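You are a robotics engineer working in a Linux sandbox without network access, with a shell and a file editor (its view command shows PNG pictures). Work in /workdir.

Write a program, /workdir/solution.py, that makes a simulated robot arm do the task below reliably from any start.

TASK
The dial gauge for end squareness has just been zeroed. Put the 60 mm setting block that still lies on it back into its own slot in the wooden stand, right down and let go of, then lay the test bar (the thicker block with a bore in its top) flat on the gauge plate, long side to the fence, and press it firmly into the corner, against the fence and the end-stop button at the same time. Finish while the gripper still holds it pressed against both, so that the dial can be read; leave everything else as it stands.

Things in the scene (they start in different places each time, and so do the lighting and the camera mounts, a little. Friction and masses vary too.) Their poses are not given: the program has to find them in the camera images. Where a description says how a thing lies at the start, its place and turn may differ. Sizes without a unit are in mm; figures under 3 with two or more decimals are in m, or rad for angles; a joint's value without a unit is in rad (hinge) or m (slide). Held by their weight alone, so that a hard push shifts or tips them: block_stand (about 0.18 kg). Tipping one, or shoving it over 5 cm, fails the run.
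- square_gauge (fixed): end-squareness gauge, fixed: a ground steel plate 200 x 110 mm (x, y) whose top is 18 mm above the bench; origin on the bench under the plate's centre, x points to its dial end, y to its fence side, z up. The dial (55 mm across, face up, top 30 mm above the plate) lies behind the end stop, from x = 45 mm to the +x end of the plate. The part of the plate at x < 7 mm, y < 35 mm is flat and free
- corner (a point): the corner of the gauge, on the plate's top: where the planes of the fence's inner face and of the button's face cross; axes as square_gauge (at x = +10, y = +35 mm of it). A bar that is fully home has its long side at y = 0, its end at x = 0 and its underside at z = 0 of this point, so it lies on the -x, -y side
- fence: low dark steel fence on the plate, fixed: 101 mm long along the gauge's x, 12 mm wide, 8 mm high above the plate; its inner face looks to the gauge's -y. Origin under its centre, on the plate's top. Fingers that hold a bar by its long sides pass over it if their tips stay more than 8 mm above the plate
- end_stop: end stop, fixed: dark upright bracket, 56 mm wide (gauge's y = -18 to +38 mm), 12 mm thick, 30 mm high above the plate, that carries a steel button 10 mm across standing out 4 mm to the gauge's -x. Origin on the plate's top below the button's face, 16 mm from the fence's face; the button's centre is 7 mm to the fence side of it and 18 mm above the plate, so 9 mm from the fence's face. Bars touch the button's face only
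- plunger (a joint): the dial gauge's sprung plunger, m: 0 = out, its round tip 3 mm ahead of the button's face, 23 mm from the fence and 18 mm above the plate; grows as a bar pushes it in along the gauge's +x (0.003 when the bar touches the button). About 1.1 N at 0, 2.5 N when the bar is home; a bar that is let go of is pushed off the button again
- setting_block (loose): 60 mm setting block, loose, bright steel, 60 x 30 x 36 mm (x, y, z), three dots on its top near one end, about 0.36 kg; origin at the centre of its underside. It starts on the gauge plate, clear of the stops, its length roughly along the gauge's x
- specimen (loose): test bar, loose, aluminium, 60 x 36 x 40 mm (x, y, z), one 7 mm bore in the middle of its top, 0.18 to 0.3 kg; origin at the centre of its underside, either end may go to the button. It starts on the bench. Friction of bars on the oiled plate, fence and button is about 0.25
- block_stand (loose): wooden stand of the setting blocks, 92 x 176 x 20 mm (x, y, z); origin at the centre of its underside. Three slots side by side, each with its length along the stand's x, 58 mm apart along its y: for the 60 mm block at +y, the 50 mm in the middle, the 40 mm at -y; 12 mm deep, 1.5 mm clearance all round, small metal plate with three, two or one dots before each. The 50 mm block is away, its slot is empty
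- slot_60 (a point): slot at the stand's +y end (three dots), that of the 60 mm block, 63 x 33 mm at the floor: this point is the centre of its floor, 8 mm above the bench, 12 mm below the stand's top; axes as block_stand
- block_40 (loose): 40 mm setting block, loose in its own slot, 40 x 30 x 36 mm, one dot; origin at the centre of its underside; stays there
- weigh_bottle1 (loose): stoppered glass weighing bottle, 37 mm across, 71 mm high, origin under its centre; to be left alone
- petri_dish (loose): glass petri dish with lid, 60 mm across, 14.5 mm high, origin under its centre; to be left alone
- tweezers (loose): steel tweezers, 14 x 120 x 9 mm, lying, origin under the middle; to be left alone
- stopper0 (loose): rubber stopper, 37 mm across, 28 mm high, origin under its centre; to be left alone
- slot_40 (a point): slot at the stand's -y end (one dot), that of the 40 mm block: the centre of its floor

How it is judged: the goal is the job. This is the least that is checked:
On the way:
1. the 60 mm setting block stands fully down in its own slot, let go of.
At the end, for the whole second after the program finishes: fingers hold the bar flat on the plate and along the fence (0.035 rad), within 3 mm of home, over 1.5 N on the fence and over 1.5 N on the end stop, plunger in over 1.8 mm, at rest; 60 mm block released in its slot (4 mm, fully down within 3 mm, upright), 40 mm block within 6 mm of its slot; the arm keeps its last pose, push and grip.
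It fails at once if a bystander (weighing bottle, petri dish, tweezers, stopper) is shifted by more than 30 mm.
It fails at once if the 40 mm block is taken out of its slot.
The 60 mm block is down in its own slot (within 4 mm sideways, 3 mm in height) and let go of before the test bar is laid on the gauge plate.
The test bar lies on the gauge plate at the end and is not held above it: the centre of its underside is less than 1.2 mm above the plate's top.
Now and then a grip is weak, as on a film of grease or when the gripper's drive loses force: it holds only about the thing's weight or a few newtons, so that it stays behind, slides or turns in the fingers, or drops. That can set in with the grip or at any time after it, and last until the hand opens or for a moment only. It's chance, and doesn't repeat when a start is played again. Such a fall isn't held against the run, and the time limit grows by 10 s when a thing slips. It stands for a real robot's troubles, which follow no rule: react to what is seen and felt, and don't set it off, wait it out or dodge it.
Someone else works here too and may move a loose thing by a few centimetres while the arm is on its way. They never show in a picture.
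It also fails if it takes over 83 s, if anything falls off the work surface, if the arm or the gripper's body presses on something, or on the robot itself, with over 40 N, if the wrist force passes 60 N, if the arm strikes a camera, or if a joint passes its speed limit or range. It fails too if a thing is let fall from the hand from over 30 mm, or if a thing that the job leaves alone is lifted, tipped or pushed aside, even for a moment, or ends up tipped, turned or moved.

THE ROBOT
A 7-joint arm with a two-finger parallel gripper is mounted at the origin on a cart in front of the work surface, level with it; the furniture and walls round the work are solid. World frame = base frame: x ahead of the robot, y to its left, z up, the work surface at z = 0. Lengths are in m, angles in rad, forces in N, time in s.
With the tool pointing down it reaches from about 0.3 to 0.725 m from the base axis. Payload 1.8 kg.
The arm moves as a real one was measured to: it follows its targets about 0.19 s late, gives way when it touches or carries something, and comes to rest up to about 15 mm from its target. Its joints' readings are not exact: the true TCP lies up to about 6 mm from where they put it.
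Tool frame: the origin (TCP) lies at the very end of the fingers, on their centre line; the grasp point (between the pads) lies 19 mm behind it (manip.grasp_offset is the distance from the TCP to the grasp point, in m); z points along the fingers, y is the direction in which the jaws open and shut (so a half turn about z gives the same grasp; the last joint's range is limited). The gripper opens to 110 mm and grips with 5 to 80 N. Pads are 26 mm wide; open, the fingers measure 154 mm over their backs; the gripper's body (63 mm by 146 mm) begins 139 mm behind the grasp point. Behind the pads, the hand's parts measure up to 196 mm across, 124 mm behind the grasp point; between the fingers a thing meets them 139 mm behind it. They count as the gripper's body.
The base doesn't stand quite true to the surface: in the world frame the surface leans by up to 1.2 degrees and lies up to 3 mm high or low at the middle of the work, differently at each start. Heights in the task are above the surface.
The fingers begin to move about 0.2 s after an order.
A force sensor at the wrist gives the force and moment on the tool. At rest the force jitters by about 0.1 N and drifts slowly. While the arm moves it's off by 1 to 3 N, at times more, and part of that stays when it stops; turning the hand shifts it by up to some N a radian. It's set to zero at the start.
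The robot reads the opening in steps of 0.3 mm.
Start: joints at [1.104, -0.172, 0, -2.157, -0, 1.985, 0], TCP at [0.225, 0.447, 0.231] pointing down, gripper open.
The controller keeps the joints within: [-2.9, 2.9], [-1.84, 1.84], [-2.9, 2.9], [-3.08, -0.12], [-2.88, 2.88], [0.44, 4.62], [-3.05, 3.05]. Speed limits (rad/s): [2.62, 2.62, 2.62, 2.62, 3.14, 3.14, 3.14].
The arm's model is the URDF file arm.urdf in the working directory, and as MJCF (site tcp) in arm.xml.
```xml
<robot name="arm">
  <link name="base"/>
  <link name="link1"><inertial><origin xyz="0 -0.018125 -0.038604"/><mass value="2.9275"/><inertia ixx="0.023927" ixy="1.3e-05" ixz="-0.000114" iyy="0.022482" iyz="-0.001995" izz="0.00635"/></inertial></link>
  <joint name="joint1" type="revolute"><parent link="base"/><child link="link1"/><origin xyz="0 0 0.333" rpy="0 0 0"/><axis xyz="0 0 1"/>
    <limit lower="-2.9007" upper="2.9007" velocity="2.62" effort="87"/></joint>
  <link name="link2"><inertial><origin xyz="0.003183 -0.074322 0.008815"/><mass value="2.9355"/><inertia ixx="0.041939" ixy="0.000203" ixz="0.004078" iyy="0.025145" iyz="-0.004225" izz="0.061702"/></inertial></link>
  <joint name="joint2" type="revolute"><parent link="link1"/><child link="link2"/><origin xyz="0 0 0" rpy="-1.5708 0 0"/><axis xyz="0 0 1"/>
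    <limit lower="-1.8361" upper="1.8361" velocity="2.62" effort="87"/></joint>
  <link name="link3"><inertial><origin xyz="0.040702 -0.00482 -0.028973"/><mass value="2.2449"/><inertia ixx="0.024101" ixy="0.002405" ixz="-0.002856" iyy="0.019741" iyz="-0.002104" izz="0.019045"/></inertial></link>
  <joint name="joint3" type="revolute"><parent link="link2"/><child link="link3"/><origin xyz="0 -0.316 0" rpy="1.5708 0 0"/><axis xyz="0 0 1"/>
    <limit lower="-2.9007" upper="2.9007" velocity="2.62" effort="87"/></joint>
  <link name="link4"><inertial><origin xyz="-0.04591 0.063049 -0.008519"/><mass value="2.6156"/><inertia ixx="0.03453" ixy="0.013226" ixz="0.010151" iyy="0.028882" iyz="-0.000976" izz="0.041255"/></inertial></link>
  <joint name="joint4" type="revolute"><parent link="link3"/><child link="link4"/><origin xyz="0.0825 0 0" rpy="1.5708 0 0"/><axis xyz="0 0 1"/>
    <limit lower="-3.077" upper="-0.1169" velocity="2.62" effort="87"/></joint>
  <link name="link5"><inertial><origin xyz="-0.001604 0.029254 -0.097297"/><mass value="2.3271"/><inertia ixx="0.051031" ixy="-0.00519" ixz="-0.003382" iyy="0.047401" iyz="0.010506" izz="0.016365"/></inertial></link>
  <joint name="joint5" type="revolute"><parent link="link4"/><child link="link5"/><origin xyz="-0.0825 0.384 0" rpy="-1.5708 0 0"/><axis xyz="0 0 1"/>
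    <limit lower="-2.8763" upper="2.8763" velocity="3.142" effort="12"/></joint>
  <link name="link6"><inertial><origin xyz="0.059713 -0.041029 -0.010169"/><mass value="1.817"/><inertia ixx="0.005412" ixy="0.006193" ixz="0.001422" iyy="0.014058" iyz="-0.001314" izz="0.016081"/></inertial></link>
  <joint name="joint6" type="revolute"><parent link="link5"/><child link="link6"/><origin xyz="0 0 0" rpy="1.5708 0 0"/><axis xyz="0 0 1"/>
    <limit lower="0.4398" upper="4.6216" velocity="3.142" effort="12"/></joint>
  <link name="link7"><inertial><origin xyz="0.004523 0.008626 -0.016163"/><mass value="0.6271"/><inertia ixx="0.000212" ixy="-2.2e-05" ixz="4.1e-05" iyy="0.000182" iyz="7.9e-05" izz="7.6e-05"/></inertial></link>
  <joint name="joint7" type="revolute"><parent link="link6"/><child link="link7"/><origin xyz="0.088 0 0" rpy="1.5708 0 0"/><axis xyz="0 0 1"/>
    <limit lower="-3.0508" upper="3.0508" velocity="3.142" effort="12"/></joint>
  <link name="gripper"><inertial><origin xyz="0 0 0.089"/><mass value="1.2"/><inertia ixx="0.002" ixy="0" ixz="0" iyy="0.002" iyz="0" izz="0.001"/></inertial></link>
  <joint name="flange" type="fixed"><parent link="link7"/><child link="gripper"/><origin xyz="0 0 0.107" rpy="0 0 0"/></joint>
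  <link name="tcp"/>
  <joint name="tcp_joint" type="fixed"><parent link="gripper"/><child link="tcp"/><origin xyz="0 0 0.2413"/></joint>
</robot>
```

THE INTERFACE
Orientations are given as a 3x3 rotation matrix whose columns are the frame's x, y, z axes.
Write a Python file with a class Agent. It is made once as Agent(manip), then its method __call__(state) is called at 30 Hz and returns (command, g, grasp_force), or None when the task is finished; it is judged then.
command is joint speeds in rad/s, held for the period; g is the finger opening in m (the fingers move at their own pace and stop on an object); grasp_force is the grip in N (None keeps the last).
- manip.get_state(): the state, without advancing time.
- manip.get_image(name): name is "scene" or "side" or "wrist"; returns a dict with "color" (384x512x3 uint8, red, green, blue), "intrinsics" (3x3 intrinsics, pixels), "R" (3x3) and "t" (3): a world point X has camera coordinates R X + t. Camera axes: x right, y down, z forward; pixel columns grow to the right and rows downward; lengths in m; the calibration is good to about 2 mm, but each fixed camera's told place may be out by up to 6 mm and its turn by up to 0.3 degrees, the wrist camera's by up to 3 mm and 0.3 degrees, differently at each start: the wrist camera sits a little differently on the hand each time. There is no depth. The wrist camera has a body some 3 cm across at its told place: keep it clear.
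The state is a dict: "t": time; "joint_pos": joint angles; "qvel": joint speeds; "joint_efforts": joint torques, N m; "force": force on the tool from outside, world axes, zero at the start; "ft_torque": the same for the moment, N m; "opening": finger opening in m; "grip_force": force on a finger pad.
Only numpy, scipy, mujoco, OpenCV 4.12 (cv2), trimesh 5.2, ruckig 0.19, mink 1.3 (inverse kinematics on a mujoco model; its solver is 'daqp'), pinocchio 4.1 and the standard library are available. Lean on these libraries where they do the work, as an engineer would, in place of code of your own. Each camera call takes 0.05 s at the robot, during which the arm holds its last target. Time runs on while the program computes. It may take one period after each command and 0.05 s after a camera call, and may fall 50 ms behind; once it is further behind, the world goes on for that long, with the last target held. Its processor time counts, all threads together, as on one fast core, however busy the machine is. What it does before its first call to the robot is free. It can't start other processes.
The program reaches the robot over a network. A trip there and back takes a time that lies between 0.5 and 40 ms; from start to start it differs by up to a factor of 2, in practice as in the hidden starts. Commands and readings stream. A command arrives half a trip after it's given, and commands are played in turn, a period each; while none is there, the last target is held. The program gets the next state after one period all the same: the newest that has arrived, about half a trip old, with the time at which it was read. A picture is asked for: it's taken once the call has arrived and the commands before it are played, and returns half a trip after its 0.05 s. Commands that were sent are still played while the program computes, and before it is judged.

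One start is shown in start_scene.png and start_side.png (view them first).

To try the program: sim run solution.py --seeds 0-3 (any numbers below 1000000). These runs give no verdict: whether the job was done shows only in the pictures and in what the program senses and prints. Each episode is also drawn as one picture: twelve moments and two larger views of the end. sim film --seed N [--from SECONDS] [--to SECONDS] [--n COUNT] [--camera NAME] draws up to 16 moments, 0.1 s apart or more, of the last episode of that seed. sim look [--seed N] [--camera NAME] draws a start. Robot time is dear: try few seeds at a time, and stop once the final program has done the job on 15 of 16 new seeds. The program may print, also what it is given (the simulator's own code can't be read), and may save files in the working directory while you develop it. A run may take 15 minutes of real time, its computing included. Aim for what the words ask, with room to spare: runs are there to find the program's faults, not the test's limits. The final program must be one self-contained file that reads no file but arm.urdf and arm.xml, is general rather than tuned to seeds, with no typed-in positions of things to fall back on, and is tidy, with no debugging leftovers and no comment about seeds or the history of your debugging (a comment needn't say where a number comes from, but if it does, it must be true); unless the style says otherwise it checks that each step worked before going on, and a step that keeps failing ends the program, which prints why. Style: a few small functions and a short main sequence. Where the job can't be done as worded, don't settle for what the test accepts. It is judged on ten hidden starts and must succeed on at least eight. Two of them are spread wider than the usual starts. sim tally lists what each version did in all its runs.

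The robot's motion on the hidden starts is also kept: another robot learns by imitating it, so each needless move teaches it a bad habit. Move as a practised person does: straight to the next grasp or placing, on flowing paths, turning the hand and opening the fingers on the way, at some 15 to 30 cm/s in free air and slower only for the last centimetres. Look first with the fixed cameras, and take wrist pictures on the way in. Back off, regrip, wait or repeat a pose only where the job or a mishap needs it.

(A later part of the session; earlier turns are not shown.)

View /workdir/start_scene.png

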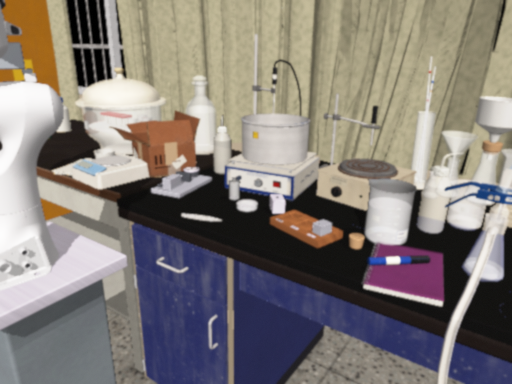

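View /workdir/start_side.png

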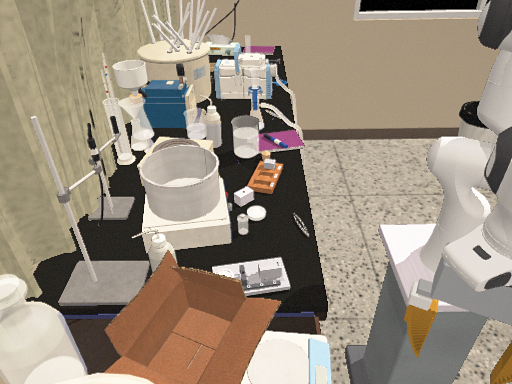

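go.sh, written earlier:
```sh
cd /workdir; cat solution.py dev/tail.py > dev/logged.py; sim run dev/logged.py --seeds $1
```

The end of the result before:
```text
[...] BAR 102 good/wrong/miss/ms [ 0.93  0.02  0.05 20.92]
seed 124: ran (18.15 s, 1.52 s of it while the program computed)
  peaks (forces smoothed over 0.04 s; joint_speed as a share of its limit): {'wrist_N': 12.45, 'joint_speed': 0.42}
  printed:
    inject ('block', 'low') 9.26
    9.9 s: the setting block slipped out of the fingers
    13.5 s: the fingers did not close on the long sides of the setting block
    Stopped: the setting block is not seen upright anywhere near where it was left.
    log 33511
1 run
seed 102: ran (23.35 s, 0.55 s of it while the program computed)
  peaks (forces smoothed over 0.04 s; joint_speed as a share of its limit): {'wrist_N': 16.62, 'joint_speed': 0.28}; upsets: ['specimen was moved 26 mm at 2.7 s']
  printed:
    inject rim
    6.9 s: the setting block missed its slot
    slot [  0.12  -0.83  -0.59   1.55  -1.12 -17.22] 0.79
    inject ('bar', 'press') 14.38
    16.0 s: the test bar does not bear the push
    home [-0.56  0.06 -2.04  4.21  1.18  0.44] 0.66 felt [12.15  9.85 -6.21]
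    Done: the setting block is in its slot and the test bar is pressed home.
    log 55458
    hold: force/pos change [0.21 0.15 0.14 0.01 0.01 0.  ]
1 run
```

```bash
cd /workdir && cat solution.py
```

```bash
cd /workdir && cat dev/stress.py; cat dev/show.py; cat dev/go.sh; cat dev/ed.py; ls data | head -100; sim tally
```

```text
"""Put the 60 mm setting block back into its slot, then press the test bar into the gauge's corner.

The fixed cameras give rough places; wrist pictures taken on the way in refine them by fitting
box models to edges and dots. Moves are sums of overlapping minimum-jerk strokes. Steps that take
time are generators, which yield once per control period. The main sequence is Job.run, near the end.
"""
from dataclasses import dataclass
from functools import cached_property
from itertools import product
from typing import NamedTuple

import cv2
import numpy as np
import pinocchio as pin

cv2.setNumThreads(1)

DT = 1 / 30
MM = 1e-3
UP = np.array([0.0, 0.0, 1.0])


class Mishap(Exception):
    """A step did not work out, and can be tried again."""


class Failure(Exception):
    """The job cannot go on."""


# ---------------------------------------------------------------- geometry

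def pose(x=0.0, y=0.0, z=0.0, roll=0.0, pitch=0.0, yaw=0.0):
    return pin.SE3(pin.rpy.rpyToMatrix(np.array([roll, pitch, yaw], float)), np.array([x, y, z], float))


def coords(frame):
    """x, y, z, roll, pitch, yaw of a pose."""
    return np.r_[frame.translation, pin.rpy.matrixToRpy(frame.rotation)]


def place(frame, points):
    return points @ frame.rotation.T + frame.translation


def grid(*ticks):
    return np.stack(np.meshgrid(*ticks, indexing="ij"), -1).reshape(-1, len(ticks))


def span(reach, step):
    return np.arange(-round(reach / step), round(reach / step) + 1) * step


class Shape:
    """Boxes (x, y and z limits; the first is the body) and dark dots, all given in mm.

    dot_share is how far a sighting rests on the dots rather than the edges.
    """

    def __init__(self, boxes, dots, dot_size=3, dot_share=0.0, spacing=5):
        self.boxes = np.array(boxes, float).transpose(0, 2, 1) * MM
        self.dots = np.array(dots, float).reshape(-1, 3) * MM
        self.dot_size, self.dot_share = dot_size * MM, dot_share
        self.size = self.boxes[0, 1] - self.boxes[0, 0]
        self.corners = grid(*self.boxes[0].T)
        points, tangents, across = [], [], []
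        for (low, high), axis in product(self.boxes, range(3)):
            count = int((high - low)[axis] / (spacing * MM))
            ticks = [np.unique(limits) for limits in zip(low, high)]
            ticks[axis] = np.linspace(low[axis], high[axis], 2 * count + 1)[1::2]
            for point in grid(*ticks):
                points.append(point)
                tangents.append(np.eye(3)[axis])
                across.append(np.delete(np.diag(low + high - 2 * point), axis, 0))
        self.points, self.tangents, self.across = map(np.array, (points, tangents, across))

    def exposed(self, points, eye):
        """Which of the points the shape itself does not hide from the eye."""
        solid = self.boxes + np.array([[0.05], [-0.05]]) * MM
        solid = solid[(solid[:, 1] > solid[:, 0]).all(1)]
        cuts = (solid[:, :, None] - points) / (eye - points)
        enter, leave = cuts.min(1).max(2), cuts.max(1).min(2)
        return ~(leave > np.maximum(enter, 0)).any(0)


GAUGE = Shape([[(-100, 100), (-55, 55), (0, 18)],           # plate
               [(-75, 26), (35, 47), (18, 26)],             # fence
               [(14, 26), (-18, 38), (18, 48)]],            # end stop
              dots=[(72.5, 12, 49)], spacing=6)             # hub of the dial
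STAND = Shape([[(-46, 46), (-88, 88), (0, 20)],
               [(-20, 20), (-73, -43), (20, 44)]]           # 40 mm block
              + [[(-43.7, -34.2), (y - 12, y + 12), (20.4, 20.4)] for y in (-58, 0, 58)],
              dots=[(-38.8, y, 20.5) for y in (-58, -3, 3, 52, 58, 64)])
BLOCK = Shape([[(-30, 30), (-15, 15), (0, 36)]], dots=[(-22.4, y, 36) for y in (-6, 0, 6)], dot_share=0.35, spacing=4)
BAR = Shape([[(-30, 30), (-18, 18), (0, 40)]], dots=[(0, 0, 40)], dot_size=7, dot_share=0.35, spacing=4)


# ---------------------------------------------------------------- vision

def sample(image, uv):
    """Interpolated image values at the pixels uv, zero outside."""
    if not uv.size:
        return np.zeros(uv.shape[:-1] + image.shape[2:], image.dtype)
    values = cv2.remap(image, uv.astype(np.float32).reshape(len(uv), -1, 2), None, cv2.INTER_LINEAR)
    return values.reshape(uv.shape[:-1] + image.shape[2:])


class View:
    """One calibrated picture, with a mask of the pixels that are not covered by something known."""

    def __init__(self, shot):
        self.colour = shot["color"]
        self.focal = shot["intrinsics"][0, 0]
        self.matrix = shot["intrinsics"] @ shot["R"]
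        self.eye = -shot["R"].T @ shot["t"]
        grey = cv2.cvtColor(self.colour, cv2.COLOR_RGB2GRAY).astype(np.float32)
        self.grey = cv2.GaussianBlur(grey, (0, 0), 0.6)
        self.clear = np.pad(np.ones(np.subtract(grey.shape, 8), np.uint8), 4)
        self.spot_maps = {}

    def project(self, points):
        rays = (points - self.eye) @ self.matrix.T
        return rays[..., :2] / rays[..., 2:]

    def cover(self, corners, margin):
        hull = cv2.convexHull(self.project(corners).astype(np.int32))
        cv2.fillConvexPoly(self.clear, hull, 0)
        cv2.polylines(self.clear, [hull], True, 0, 2 * margin)

    @cached_property
    def lines(self):
        """Edge strength, saturating at 1, times cosine and sine of twice the edge normal's angle."""
        gx, gy = (cv2.Sobel(self.grey, cv2.CV_32F, *order, scale=1 / 8) for order in ((1, 0), (0, 1)))
        energy = gx * gx + gy * gy + 36
        return cv2.GaussianBlur(cv2.merge([(gx * gx - gy * gy) / energy, 2 * gx * gy / energy]), (0, 0), 1)

    def spots(self, shape, frame):
        """Contrast of round dark spots of the size that the shape's dots have in this picture."""
        pixels = self.focal * shape.dot_size / np.linalg.norm(frame.translation - self.eye)
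        sigma = max(round(pixels / 3), 1)
        if sigma not in self.spot_maps:
            smooth = cv2.GaussianBlur(self.grey, (0, 0), sigma)
            xx, xy, yy = (cv2.Sobel(smooth, cv2.CV_32F, 2 - k, k, scale=1 / 4) for k in range(3))
            least_curvature = (xx + yy) / 2 - cv2.magnitude((xx - yy) / 2, xy)
            self.spot_maps[sigma] = np.maximum(least_curvature, 0) * 0.5 * (sigma**2 + 1)
        return self.spot_maps[sigma]

    def edges(self, shape, frame):
        """Indices of the shape's edge points that face the camera, their pixels and image normals."""
        index = np.flatnonzero(shape.exposed(shape.points, frame.actInv(self.eye)))
        uv = self.project(place(frame, shape.points[index]))
        along = self.project(place(frame, shape.points[index] + MM * shape.tangents[index])) - uv
        return index, uv, along[:, ::-1] * [1, -1] / (np.linalg.norm(along, axis=1)[:, None] + 1e-9)

    def lookup(self, image, points, shifts):
        """Image values at each of the points under each of the shifts."""
        base = ((points - self.eye) @ self.matrix.T).astype(np.float32).T[:, :, None]
        moved = (shifts @ self.matrix.T).astype(np.float32).T[:, None]
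        depth = base[2] + moved[2]
        return cv2.remap(image, (base[0] + moved[0]) / depth, (base[1] + moved[1]) / depth, cv2.INTER_NEAREST)


def match(shape, view, turns, shifts):
    """How well the shape's edges and dots agree with the picture, for each turn and each shift."""
    lines = view.lines * view.clear[..., None]
    spots = cv2.dilate(view.spots(shape, turns[0]), np.ones((5, 5)))
    spots = spots**2 / (spots**2 + 9) * view.clear
    scores = []
    for frame in turns:
        index, _, normals = view.edges(shape, frame)
        stride = max(len(index) // 45, 1)
        nx, ny = normals[::stride].T.astype(np.float32)
        found = view.lookup(lines, place(frame, shape.points[index[::stride]]), shifts)
        edges = ((nx * nx - ny * ny) @ found[..., 0] + (2 * nx * ny) @ found[..., 1]) / len(nx)
        dots = view.lookup(spots, place(frame, shape.dots), shifts).mean(0)
        scores.append(edges + (0.1 + shape.dot_share) * dots)
    return np.array(scores)


def best_poses(scores, turns, shifts, count):
    """The poses of the highest scores, some way apart from each other."""
    poses, top = [], scores.max(0)
    for _ in range(count):
        best = top.argmax()
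        poses.append(pose(*shifts[best]) * turns[scores[:, best].argmax()])
        top[np.linalg.norm(shifts - shifts[best], axis=1) < 6 * MM] = -np.inf
    return poses


def nearest_peaks(profiles, offsets, windows):
    """Sub-pixel offset and weight (0 to 1) of each profile's most credible peak."""
    left, mid, right = profiles[:, :-2], profiles[:, 1:-1], profiles[:, 2:]
    at = offsets[1:-1] + np.clip(0.5 * (left - right) / np.minimum(left - 2 * mid + right, -1e-6), -1, 1)
    weight = ((mid > left) & (mid >= right)) * mid**2 / (mid**2 + 9) * np.exp(-0.5 * (at / windows) ** 2)
    best = np.arange(len(at)), weight.argmax(1)
    return at[best], weight[best]


def features(shape, view, frame):
    """Points to fit, their image normals and their say: the edge points, then each dot twice."""
    index, uv, normals = view.edges(shape, frame)
    points, across = shape.points[index], shape.across[index]
    # The two edges of a face that is seen at a grazing angle blur into one, and count less.
    facing = ((frame.actInv(view.eye) - points)[:, None] * across[:, ::-1]).sum(2) < 0
    width = abs(((view.project(place(frame, points[:, None] + across)) - uv[:, None]) * normals[:, None]).sum(2))
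    say = np.where((facing & (width < 3.5)).any(1), 0.15, 1.0)
    dots = np.repeat(shape.dots, 2, 0)
    return (np.r_[points, dots], np.r_[normals, np.tile(np.eye(2), (len(shape.dots), 1))],
            np.r_[say, np.full(len(dots), 4.0)])


class Sighting(NamedTuple):
    pose: pin.SE3
    support: float                      # share of the expected features that were found
    evidence: float                     # their number


def fit(shape, view, guess, slack):
    """Refine a pose, which may give by about `slack` along and about its axes."""
    dots = slice(-2 * len(shape.dots), None)
    frame, spots, stiffness = guess, view.spots(shape, guess), 1 / np.square(slack)
    for window in (4, 3, 2, 1.5, 1, 1):
        points, normals, say = features(shape, view, frame)
        world = place(frame, points)
        uv = view.project(world)
        offsets = span(2 * window + 2, 1.0)
        rays = uv[:, None] + offsets[:, None] * normals[:, None]
        profiles = abs(np.gradient(sample(view.grey, rays), axis=1))
        profiles[dots] = sample(spots, rays[dots])
        windows = np.full((len(points), 1), float(window))
        windows[dots] = max(window, shape.dot_size / (3 * MM))      # a shadow across a large dot shifts its peak
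        residual, weight = nearest_peaks(profiles, offsets, windows)
        shown = say * sample(view.clear, uv)
        weight = weight * shown
        depth = (world - view.eye) @ view.matrix[2]
        pull = (normals @ view.matrix[:2] - (normals * uv).sum(1)[:, None] * view.matrix[2]) / depth[:, None]
        jacobian = np.c_[pull @ frame.rotation, np.cross(points, pull @ frame.rotation)]
        step = np.linalg.solve(jacobian.T * weight @ jacobian + np.diag(stiffness),
                               jacobian.T @ (weight * residual) + stiffness * pin.log6(frame.actInv(guess)).vector)
        frame = frame * pin.exp6(step)
    share, dots_share = weight.sum() / max(shown.sum(), 0.5 * say.sum()), weight[dots].sum() / say[dots].sum()
    return Sighting(frame, share + shape.dot_share * (dots_share - share), weight.sum())


def find(shape, view, hunch, turns, shifts, slack):
    """Refine the hunch; if that leaves doubt, see whether another of the turns and shifts is clearly better."""
    first = fit(shape, view, hunch, slack)
    if first.support > 0.8:
        return first
    others = [fit(shape, view, guess, slack)
              for guess in best_poses(match(shape, view, turns, shifts), turns, shifts, 4)]
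    rival = max(others, key=lambda seen: seen.support * seen.evidence)
    return rival if rival.support * rival.evidence > 1.2 * first.support * first.evidence else first


WORK_AREA = grid(np.arange(0.36, 0.66, 0.006), np.arange(-0.57, 0.27, 0.006), [0.0])
WOOD, METAL, ANY_COLOUR = ((0, 22), (100, 255)), ((0, 180), (0, 70)), ((0, 180), (0, 255))    # hue, saturation


def bright(view, colours):
    """Mask of the uncovered pixels that stand out from the dark bench in the given colours."""
    low, high = zip(*colours, (65, 255))
    mask = cv2.inRange(cv2.cvtColor(view.colour, cv2.COLOR_RGB2HSV), low, high)
    return cv2.dilate(np.minimum(mask, view.clear), np.ones((5, 5)))


def spot(shape, side, scene, yaws, colours):
    """Rough pose of a thing anywhere on the bench, and its support, from the two fixed cameras."""
    ticks = span(0.25, 0.25) * shape.size[:2].min()
    inside = grid(ticks, ticks, [0.75 * shape.size[2]])
    filled = np.minimum(side.lookup(bright(side, colours), inside, WORK_AREA).mean(0),
                        scene.lookup(bright(scene, ANY_COLOUR), inside, WORK_AREA).mean(0)) > 0.6
    if not filled.any():
        return None, 0.0
    centre = WORK_AREA[filled].mean(0)
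    turns, shifts = [pose(*centre, yaw=yaw) for yaw in yaws], WORK_AREA[filled] - centre
    slack, results = [0.01, 0.01, 0.001, 0.002, 0.002, 0.1], []
    for view in side, scene:
        for guess in best_poses(match(shape, view, turns, shifts), turns, shifts, 4):
            sharp = fit(shape, side, fit(shape, view, guess, slack).pose, slack)
            results.append((sharp.pose, (2 * sharp.support + fit(shape, scene, sharp.pose, slack).support) / 3))
    return max(results, key=lambda result: result[1])


# ---------------------------------------------------------------- arm

FLIP = pose(roll=np.pi)                 # tool frame to hand frame: z up, x towards the wrist camera
STEERED = [0, 1, 3, 4, 5, 6]            # joint 3 stays put
MAX_JOINT_SPEED = 1.8
LAG = 0.085                             # delay that is left once the damping is fed forward
# The arm's own servo (a joint spring and one at the flange) and its friction, fitted to its torque readings.
JOINT_SPRING, FLANGE_SPRING = np.diag([40, 30, 50, 25, 35, 25, 10]), np.repeat([400, 15], 3)
JOINT_DAMPER, FLANGE_DAMPER = np.diag([4, 6, 5, 5, 3, 2, 1]), np.repeat([37, 2], 3)
FRICTION = np.array([0.66, 1.1, 0, 0.92, 1.16, 0.62, 0.4])
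BIAS = np.array([-0.22, -0.52, -0.25, 0.42, 0.05, 0.06, 0])


def vertical(height):
    return np.array([0, 0, height, 0, 0, 0], float)


def duration(change):
    """Time that a stroke of this size takes."""
    distance = np.linalg.norm(change[:3])
    return max(0.25 + 1.2 * np.sqrt(distance) + 3.4 * distance, 0.3 + 0.8 * abs(change[3:]).max())


class Arm:
    """Makes the hand follow a sum of strokes in x, y, z, roll, pitch and yaw."""

    def __init__(self, manip):
        self.model = pin.buildModelFromUrdf("arm.urdf")
        self.data = self.model.createData()
        state = manip.get_state()
        self.steady_force = state["force"]
< truncated lines 316-487 >
... needs = self.held.shape, hand * self.grip, SEEN_IN_HAND
        if just_gripped:
            shifts, slack = grid(span(0.01, 0.002), span(0.004, 0.002), [0]), [0.005, 0.003, 0.0005]
        else:
            shifts, slack = grid(span(0.016, 0.002), [0], np.arange(-0.016, 0.005, 0.002)), [0.005, 0.0003, 0.001]
        slack += [0.001, 0.002, 0.002]
        seen = fit(shape, view, expected, slack)
        moved = view.project(place(seen.pose, shape.dots)) - view.project(place(expected, shape.dots))
        if seen.support < needs or abs(moved).max() > 1.5:
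            seen = find(shape, view, expected, [expected], shifts @ hand.rotation.T, slack)
        if np.linalg.norm(seen.pose.translation - expected.translation) > 5 * MM:
            needs = SEEN_SLID
        if seen.support > needs:
            self.grip = hand.actInv(seen.pose)
        self.held.pose, self.held.support = hand * self.grip, seen.support * (seen.support > needs)

    def levelled(self, frame, height=None):
        """The pose made parallel to the surface, whose lean the gauge shows, and put at a height above it."""
        x, y, z, _, _, yaw = coords(self.gauge.pose.actInv(frame))
        return self.gauge.pose * pose(x, y, z if height is None else height, yaw=yaw)

    def ground(self, points):
        """Height above the bench of what a thing would rest on at each of the points."""
        on_gauge, on_stand = (place(base.pose.inverse(), points)[..., :2] for base in (self.gauge, self.stand))
        return np.select([(abs(on_gauge) < GAUGE.size[:2] / 2).all(-1),
                          (abs(on_stand - SLOT.translation[:2]) < 4 * MM).all(-1),
                          (abs(on_stand) < STAND.size[:2] / 2).all(-1)],
                         [GAUGE.size[2], SLOT.translation[2], STAND.size[2]])

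    def sight(self, thing, view, reach=None, yaws=None):
        """Update a thing's pose from a wrist view, though it may have been moved; False if it is not seen."""
        last, ticks = self.levelled(thing.pose), span(reach or thing.reach, 0.003)
        shifts = grid(ticks, ticks, [0])
        shifts = shifts[np.linalg.norm(shifts, axis=1) <= ticks[-1]]
        tilt = 0.005 if thing is self.gauge else 0.002
        slack = [0.01, 0.01, 0.003, tilt, tilt, 0.1]
        if thing.weight:
            ground = float(self.ground(last.translation))
            if ground == GAUGE.size[2]:
                last = self.levelled(last, ground)
            if ground:                  # on the plate or in the slot, the lower edges hardly show the height
                slack[2] = 0.0003
            shifts[:, 2] = self.ground(place(last, shifts)) - ground
            tops = view.project(place(last, shifts + thing.shape.size[2] * UP))
            shifts = shifts[sample(bright(view, WOOD), tops) == 0]      # the stand's labels bear dots too
        turns = [last * pose(yaw=yaw) for yaw in (thing.yaws if yaws is None else yaws)]
        found, thing.support, _ = find(thing.shape, view, last, turns, shifts @ last.rotation.T, slack)
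        if thing.support > thing.needs:
            thing.pose = found
        return thing.support > thing.needs

    def look(self, thing, reach=None):
        """Sight a thing in a new wrist picture; first the gauge or stand, if the thing lies on it."""
        view = self.picture()
        for base in (self.gauge, self.stand) if thing.weight else ():
            relative = base.pose.actInv(thing.pose)
            if (abs(relative.translation[:2]) < base.shape.size[:2] / 2).all() and self.sight(base, view):
                thing.pose = base.pose * relative
        return self.sight(thing, view, reach)

    def block_in_slot(self):
        x, y, z, _, _, yaw = coords((self.stand.pose * SEATED).actInv(self.block.pose))
        return np.hypot(x, y) < 3.5 * MM and z < 3 * MM and abs(np.sin(yaw)) < 0.08

    def bar_in_corner(self):
        x, y, z, *angles = coords((self.gauge.pose * HOME).actInv(self.bar.pose))
        return self.bar.support > 0 and max(abs(x), abs(y), z) < 3 * MM and abs(np.sin(angles)).max() < 0.03


# ---------------------------------------------------------------- the job

GRIP_FORCE = 60.0
WIDE_OPEN = 110 * MM
PAD_GIVE = 2.3 * MM                     # the opening reads this much less than a gripped thing's width
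TIP_HEIGHT = 18.5 * MM                  # finger tips above a held thing's underside: clear of fence and stand
CLEAR_HEIGHT = 88 * MM                  # passes over the weighing bottle
PRESS = np.array([12.0, 10.0, -6.0])    # force on end stop, fence and plate, in the gauge's axes


def hand_for(frame, grip):
    """Hand coordinates that have a thing at the pose, whichever way round keeps the camera outwards."""
    return min((coords(frame * pose(yaw=yaw) * grip.inverse()) for yaw in (0, np.pi)), key=lambda c: abs(c[5]))


class Job:
    def __init__(self, arm, scene):
        self.arm, self.scene = arm, scene
        self.unloaded = None            # wrist force with the held thing hanging free

    def run(self):
        self.scene.survey()
        yield
        yield from self.persist(self.shelve_block, self.scene.block)
        yield from self.persist(self.seat_bar, self.scene.bar)

    def persist(self, step, thing):
        for tries_left in reversed(range(5)):
            try:
                return (yield from step())
            except Mishap as mishap:
                print(f"{self.arm.now:.1f} s: {mishap}")
            if tries_left:
                yield from self.recover(thing)
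        raise Failure(f"five tries with the {thing.name} went wrong")

    def shelve_block(self):
        scene = self.scene
        if scene.block.support > 0.75 and scene.block_in_slot():    # it fell right into place
            return
        yield from self.pick(scene.block, scene.stand)
        for _ in range(2):
            height = yield from self.lay(scene.stand, SEATED, rim=12 * MM, tolerance=0.7 * MM)
            if abs(height) < 4 * MM:
                break
            print(f"{self.arm.now:.1f} s: the setting block missed its slot")
        else:
            yield from self.lay(scene.gauge, SPARE, rim=8 * MM, tolerance=3 * MM)
            raise Mishap("the setting block may sit askew in the fingers")
        yield from self.release()
        if not (scene.look(scene.block) and scene.block_in_slot()):
            raise Mishap("the setting block is not seen down in its slot")

    def seat_bar(self):
        scene = self.scene
        yield from self.pick(scene.bar, scene.gauge)
        as_gripped = scene.grip
        height = yield from self.lay(scene.gauge, LANDING, rim=8 * MM, tolerance=1.8 * MM)
        fell, scene.bar.fell = scene.bar.fell, False
        if fell or height > 5 * MM or np.linalg.norm(as_gripped.translation - scene.grip.translation) > 6 * MM:
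            raise Mishap("the test bar may sit askew in the fingers")
        yield from self.press()
        scene.look(scene.gauge)
        if not scene.bar_in_corner():
            raise Mishap("the test bar is not seen square in the corner")

    def tick(self):
        """Let a period pass, and notice if the held thing is gone."""
        yield
        held = self.scene.held
        if held and self.arm.state["opening"] < held.shape.size[1] - 8 * MM:
            held.fell = True
            raise Mishap(f"the {held.name} slipped out of the fingers")

    def wait(self, seconds, until=lambda: False):
        end = self.arm.now + seconds
        while self.arm.now < end and not until():
            yield from self.tick()

    def approach(self, thing, aim):
        """Travel to aim(), which wrist pictures of the thing keep correcting; return while still arriving."""
        arm, held, misses = self.arm, self.scene.held, 0

        def arriving():
            return arm.time_left() < 0.4 and np.linalg.norm(arm.hand.translation - arm.goal[:3]) < 25 * MM

        arm.travel(aim(), CLEAR_HEIGHT + (TIP_HEIGHT if held else 0))
        yield from self.wait(arm.time_left(), lambda: np.linalg.norm(arm.hand.translation[:2] - arm.goal[:2]) < 0.07)
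        for _ in range(16):
            seen, close = self.scene.look(thing, thing.reach + 0.03 * misses), arriving()
            misses = 0 if seen else misses + close
            if misses == 3:
                break
            if seen:
                change = aim() - arm.goal
                if not held:
                    arm.opening = thing.shape.size[1] + 20 * MM
                if close and abs(change[:3]).max() < 4 * MM and abs(change[3:]).max() < 0.04:
                    return arm.stroke(change, 0.3)
                arm.stroke(change, max(duration(change), arm.time_left() - 0.3))
            yield from self.wait(0.1)
            yield from self.wait(0.17, lambda: not close and arriving())
        raise (Failure if held else Mishap)(f"no steady sight of the {thing.name}")

    def pick(self, thing, destination):
        arm = self.arm
        # Far out, the hand leans back to keep its camera away from the apparatus at the back of the bench.
        lean = np.clip(3 * (max(thing.pose.translation[0], destination.pose.translation[0]) - 0.53), 0, 0.2)

        def grasp():
            hand = hand_for(self.scene.levelled(thing.pose), pose(z=-TIP_HEIGHT - 10 * MM * lean))
            return coords(pose(*hand) * pose(pitch=-lean * np.cos(hand[5])))

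        if np.linalg.norm(grasp()[:3] - arm.hand.translation) > 12 * MM:
            yield from self.approach(thing, lambda: grasp() + vertical(thing.shape.size[2]))
        thing.fell &= thing.support < 0.85      # an outline that fits all round shows that it lies flat
        free = arm.steady_force
        arm.move(grasp(), 0.7)
        while arm.time_left() > 0.1:
            yield
            if arm.state["force"][2] - free[2] > 6:
                raise Mishap(f"a finger came down on something at the {thing.name}")
        yield from self.close_on(thing)

    def close_on(self, thing):
        arm, scene = self.arm, self.scene
        arm.opening = 0.0
        yield from self.wait(1.0, lambda: arm.state["grip_force"] > 0.8 * GRIP_FORCE)
        if abs(arm.state["opening"] + PAD_GIVE - thing.shape.size[1]) > 3 * MM:
            raise Mishap(f"the fingers did not close on the long sides of the {thing.name}")
        x, _, z, _, pitch, yaw = coords(arm.hand.actInv(thing.pose))
        scene.held, scene.grip = thing, pose(x, 0, z, 0, pitch, np.pi * round(yaw / np.pi))
        scene.picture(just_gripped=True)
        arm.push = thing.weight * UP

    def lay(self, base, where, rim, tolerance):
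        """Carry the held thing to a place on the base, line it up within the tolerance above the rim that it
        has to pass, and lower it until it rests. Return how far above the place that was."""
        arm, scene = self.arm, self.scene
        yield from self.approach(base, lambda: hand_for(base.pose * where, scene.grip) + vertical(rim + 13 * MM))
        goal = hand_for(base.pose * where, scene.grip)
        arm.move(goal + vertical(rim + 4 * MM), 0.7)
        yield from self.wait(0.2)
        yield from self.wait(1.3, lambda: abs(arm.hand.translation[:2] - goal[:2]).max() < tolerance)
        arm.move(goal, 0.75)
        arm.stroke(vertical(-9 * MM), 1.3, 0.35)
        yield from self.wait(0.6, lambda: arm.hand.translation[2] < goal[2] + rim + 2 * MM)
        yield from self.touch_down()
        return arm.hand.translation[2] - goal[2]

    def touch_down(self):
        """Stop the descent that is under way as soon as the held thing is felt to rest."""
        arm = self.arm
        self.unloaded, free_trim = arm.steady_force, arm.trim
        while arm.state["force"][2] - self.unloaded[2] < 2.8:
            if arm.time_left() < -0.5:
                raise Mishap(f"nothing is felt under the {self.scene.held.name}")
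            yield from self.tick()
        arm.halt(0.05)
        arm.stroke(vertical(arm.hand.translation[2] - arm.goal[2]), 0.2)
        arm.trim = free_trim

    def release(self):
        arm, scene = self.arm, self.scene
        if scene.held:
            scene.held.pose, scene.held = arm.hand * scene.grip, None
        arm.opening = min(arm.state["opening"] + 18 * MM, WIDE_OPEN)
        arm.push, arm.yielding = np.zeros(3), False
        yield from self.wait(1.0, lambda: arm.state["opening"] > arm.opening - 5 * MM)

    def press(self):
        """Slide the bar into the corner, and build up the push until both stops bear it with the hand at rest."""
        arm, gauge, start, borne = self.arm, self.scene.gauge.pose, self.arm.now, []
        home = hand_for(gauge * HOME, self.scene.grip)
        home[2] = arm.goal[2]
        arm.move(home, 0.7)
        arm.yielding = True
        while len(borne) < 12 or np.linalg.norm(borne[-1] - borne[-12]) > 0.4 * MM:
            felt = (self.unloaded - arm.state["force"]) @ gauge.rotation
            wanted = PRESS * np.minimum(arm.now - start + np.array([0, 0, 0.5]), 1)
            arm.push = arm.push + 3 * DT * gauge.rotation @ (wanted - felt)
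            yield from self.tick()
            past = (arm.hand.translation - home[:3]) @ gauge.rotation
            if past[:2].max() > 5 * MM or abs(past[2]) > 3 * MM or arm.now > start + 5:
                raise Mishap("the test bar does not bear the push")
            borne = borne + [past] if abs(felt - PRESS).max() < 2 else []

    def recover(self, thing):
        """Stop, let go, and find the thing again: from here if it shows, else from higher up."""
        arm, scene = self.arm, self.scene
        arm.halt()
        if arm.yielding:
            arm.move(coords(arm.hand), 0.2)
        yield from self.release()
        thing.pose = scene.levelled(thing.pose, float(scene.ground(thing.pose.translation)))
        arm.opening = max(arm.opening, thing.shape.size[1] + 20 * MM)
        yield from self.wait(max(arm.time_left(), 0.2))
        if scene.look(thing):
            return
        for height in 0.13, 0.24:
            arm.travel(np.r_[thing.pose.translation[:2] - [0.04, 0], height, 0, 0, 0], CLEAR_HEIGHT)
            yield from self.wait(arm.time_left(), lambda: arm.hand.translation[2] > CLEAR_HEIGHT)
            arm.opening = WIDE_OPEN
            yield from self.wait(max(arm.time_left(), 0.5))
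            if scene.sight(thing, scene.picture(), reach=height, yaws=span(np.pi, 0.12)):
                return
        raise Failure(f"the {thing.name} is not seen upright anywhere near where it was left")


class Agent:
    def __init__(self, manip):
        self.arm = Arm(manip)
        self.steps = Job(self.arm, Scene(manip, self.arm)).run()

    def __call__(self, state):
        self.arm.sense(state)
        try:
            next(self.steps)
            return self.arm.command(), self.arm.opening, GRIP_FORCE
        except StopIteration:
            print("Done: the setting block is in its slot and the test bar is pressed home.")
        except Failure as failure:
            print(f"Stopped: {failure}.")
        return None
```

```text
import sys,pickle,time
sys.path.insert(0,'/workdir')
from solution import *
import solution as S
from draw import *
np.set_printoptions(precision=2,suppress=True,linewidth=200)
rng=np.random.default_rng(0); st={}; ims=[]
class M:
    def __init__(s,L): s.L=L
    def get_image(s,n): return [x for x in s.L['shots'] if x['name']==n][0]
    def get_state(s): return s.L['ticks'][0]
for key in sys.argv[1:]:
    L=pickle.load(open('data/run_%s.pkl'%key,'rb')); J=Scene(M(L),Arm(M(L))); J.survey()
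    th=dict(GAUGE=J.gauge,STAND=J.stand,BLOCK=J.block,BAR=J.bar); first={k:v.pose for k,v in th.items()}
    F=[f for f in L['finds'] if f['slack'][0]>=.01]
    lim=min([f['shot'] for f in L['finds'] if f['name']=='BAR' and f['slack'][0]<.01]+[99])
    F=[f for f in F if f['shot']<lim]
    g=[f for f in F if f['name']=='GAUGE'][:3]; G=pin.SE3(max(g,key=lambda f:f['support'])['T']); St=pin.SE3([f for f in F if f['name']=='STAND'][1]['T'])
    print(key,'survey err gauge',coords(G.actInv(first['GAUGE']))*1e3,'stand',coords(St.actInv(first['STAND']))*1e3)
    for f in F:
        if f['support']<.52: continue
        t=th[f['name']]; X=G if t is J.gauge else pin.SE3(f['T']); v=View(L['shots'][f['shot']]); v.clear=np.unpackbits(f['clear']).reshape(384,512)
        for k in range(6):
            J.gauge.pose=G; J.stand.pose=St; a=rng.uniform(0,7); r=rng.uniform(.004,.03 if t is J.gauge else t.reach*.97)
            P=X*pose(r*np.cos(a),r*np.sin(a),rng.normal()*(.001 if t is J.block else .003),yaw=rng.uniform(-1,1)*(.06 if t is J.gauge else .25))
            if t.weight: P=P*pose(z=(J.ground(P.translation[None])-J.ground(X.translation[None]))[0])
            t.pose=P; t0=time.process_time(); ok=J.sight(t,v); dt=time.process_time()-t0
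            d=coords(X.actInv(t.pose)); good=np.hypot(*d[:2])<.003 and abs(np.sin(d[5]))<.06
            st.setdefault(f['name'],[]).append((ok and good,ok and not good,not ok,dt*1e3))
            if not (ok and good): print('  ',f['shot'],f['name'],'WRONG' if ok else 'miss',d*1e3,'%.2f vs %.2f'%(t.support,f['support']),coords(X.actInv(P))[[0,1,2,5]]*1e3); ims.append(overlay(S,v,[(t.shape,t.pose)],1,(60,0,460,320)))
for k,v in st.items(): print(k,len(v),'good/wrong/miss/ms',np.mean(v,0))
if ims: cv2.imwrite('pics/t.png',tile(ims[:20],5))
import sys,pickle
sys.path.insert(0,'/workdir')
import solution as S
from solution import *
from draw import *; from plot import plot
np.set_printoptions(precision=1,suppress=True,linewidth=200)
L=pickle.load(open('data/run_%s.pkl'%sys.argv[1],'rb')); T=L['ticks']; A=lambda k:np.array([x[k] for x in T]); t=A('t')
lo,hi=(float(sys.argv[2]),float(sys.argv[3])) if len(sys.argv)>3 else (0,99); m=(t>=lo)&(t<=hi); h=A('hand'); e=(h-A('ref'))*1e3
sp=np.linalg.norm(np.gradient(h[:,:3],t,axis=0),axis=1)
plot([(p[0],t[m],p[1][m],*p[2:]) for p in [('z, opening',np.c_[h[:,2],A('opening')],(0,.13)),('speed',sp),('pos err',e[:,:3],(-4,4)),('rot err',e[:,3:],(-20,20)),('force',A('force')),('torque',A('ft_torque')),('grip, cpu ms',np.c_[A('grip_force'),A('cpu')*1e3],(0,100))]],'pics/plot.png',H=170)
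ims=[]
for i,s in enumerate(L['shots']):
    F=[f for f in L['finds'] if f['shot']==i]
    if not F or not lo<=s['time']<=hi: continue
    v=View(s); v.clear=np.unpackbits(F[0]['clear']).reshape(384,512); hand=pin.SE3(s['R'],s['t']).actInv(pin.SE3(L['shots'][2]['R'],L['shots'][2]['t'])*pose(*h[0]))
    txt=[]
    for k,f in enumerate(F):
        X=pin.SE3(f['T']); inh=s['held'] and k==0
        txt.append('%s%s %s %.2f'%(f['name'],'(h)' if inh else '',coords(hand.actInv(X) if inh else X)*1e3,f['support']))
    print(i,'%.2f'%s['time'],'z%.0f'%(hand.translation[2]*1e3),*txt)
    im=overlay(S,v,[(getattr(S,f['name']),pin.SE3(f['T'])) for f in F if f['name']!='?'],1 if hi-lo>5 else 1.5,(60,0,460,320)); cv2.putText(im,'%d %.1f'%(i,s['time']),(3,14),0,.5,(0,255,255)); ims.append(im)
cv2.imwrite('pics/views.png',tile(ims[:30],5 if hi-lo>5 else 3))
cd /workdir; cat solution.py dev/tail.py > dev/logged.py; sim run dev/logged.py --seeds $1
class Ed:
    def __init__(s,f='/workdir/solution.py'): s.f=f; s.s=open(f).read()
    def r(s,a,b):
        assert s.s.count(a)==1,(s.s.count(a),a); s.s=s.s.replace(a,b)
    def between(s,a,b,new):
        assert s.s.count(a)==1,a; i=s.s.index(a); j=s.s.index(b,i+1); s.s=s.s[:i]+new+s.s[j:]
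    def save(s): open(s.f,'w').write(s.s)
hover.pkl
hoverT.pkl
run_27433.pkl
run_31227.pkl
run_32878.pkl
run_33057.pkl
run_33511.pkl
run_33963.pkl
run_35073.pkl
run_35205.pkl
run_39563.pkl
run_39689.pkl
run_41253.pkl
run_42402.pkl
run_47188.pkl
run_47262.pkl
run_49563.pkl
run_53137.pkl
run_53234.pkl
run_55458.pkl
run_55965.pkl
run_58450.pkl
run_59692.pkl
start000.pkl
start001.pkl
start002.pkl
start003.pkl
start004.pkl
start005.pkl
start006.pkl
start007.pkl
start008.pkl
start009.pkl
start010.pkl
start011.pkl
start012.pkl
start013.pkl
start014.pkl
start015.pkl
start016.pkl
start017.pkl
start018.pkl
start019.pkl
start020.pkl
start021.pkl
start022.pkl
start023.pkl
start024.pkl
start025.pkl
start026.pkl
start027.pkl
start028.pkl
start029.pkl
start030.pkl
start031.pkl
start032.pkl
start033.pkl
start034.pkl
start035.pkl
start036.pkl
start037.pkl
start038.pkl
start039.pkl
start040.pkl
start041.pkl
start042.pkl
start043.pkl
start044.pkl
start045.pkl
start046.pkl
start047.pkl
versions 1-8: 70 runs
version 9, dev/inj_122.py: 1 runs, on seeds 122; peak wrist force 9 N, highest fall 67 mm, largest shift of a thing to be left alone 0 mm
version 10, dev/inj_125.py: 1 runs, on seeds 125; peak wrist force 9 N, highest fall 37 mm, largest shift of a thing to be left alone 0 mm
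version 11, dev/inj_127.py: 1 runs, on seeds 127; peak wrist force 16 N, highest fall 12 mm, largest shift of a thing to be left alone 0 mm
version 12, dev/inj_103.py: 1 runs, on seeds 103; peak wrist force 5 N, highest fall 52 mm, largest shift of a thing to be left alone 0 mm
version 13, dev/inj_102.py: 1 runs, on seeds 102; peak wrist force 15 N, highest fall 58 mm, largest shift of a thing to be left alone 0 mm
version 14, dev/inj_124.py: 1 runs, on seeds 124; peak wrist force 5 N, highest fall 40 mm, largest shift of a thing to be left alone 0 mm
version 15, dev/inj_122.py: 1 runs, on seeds 122; peak wrist force 5 N, highest fall 58 mm, largest shift of a thing to be left alone 0 mm
version 16, dev/inj_102.py: 1 runs, on seeds 102; peak wrist force 16 N, highest fall 2 mm, largest shift of a thing to be left alone 1 mm
version 17, dev/inj_124.py: 1 runs, on seeds 124; peak wrist force 16 N, highest fall 0 mm, largest shift of a thing to be left alone 0 mm
version 18, dev/logged.py: 2 runs, on seeds 122,125; peak wrist force 16 N, highest fall 0 mm, largest shift of a thing to be left alone 0 mm
version 19, dev/inj_124.py: 1 runs, on seeds 124; peak wrist force 12 N, highest fall 4 mm, largest shift of a thing to be left alone 5 mm
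version 20, dev/inj_102.py: 1 runs, on seeds 102; peak wrist force 17 N, highest fall 0 mm, largest shift of a thing to be left alone 0 mm
The program as it stands hasn't run.
```

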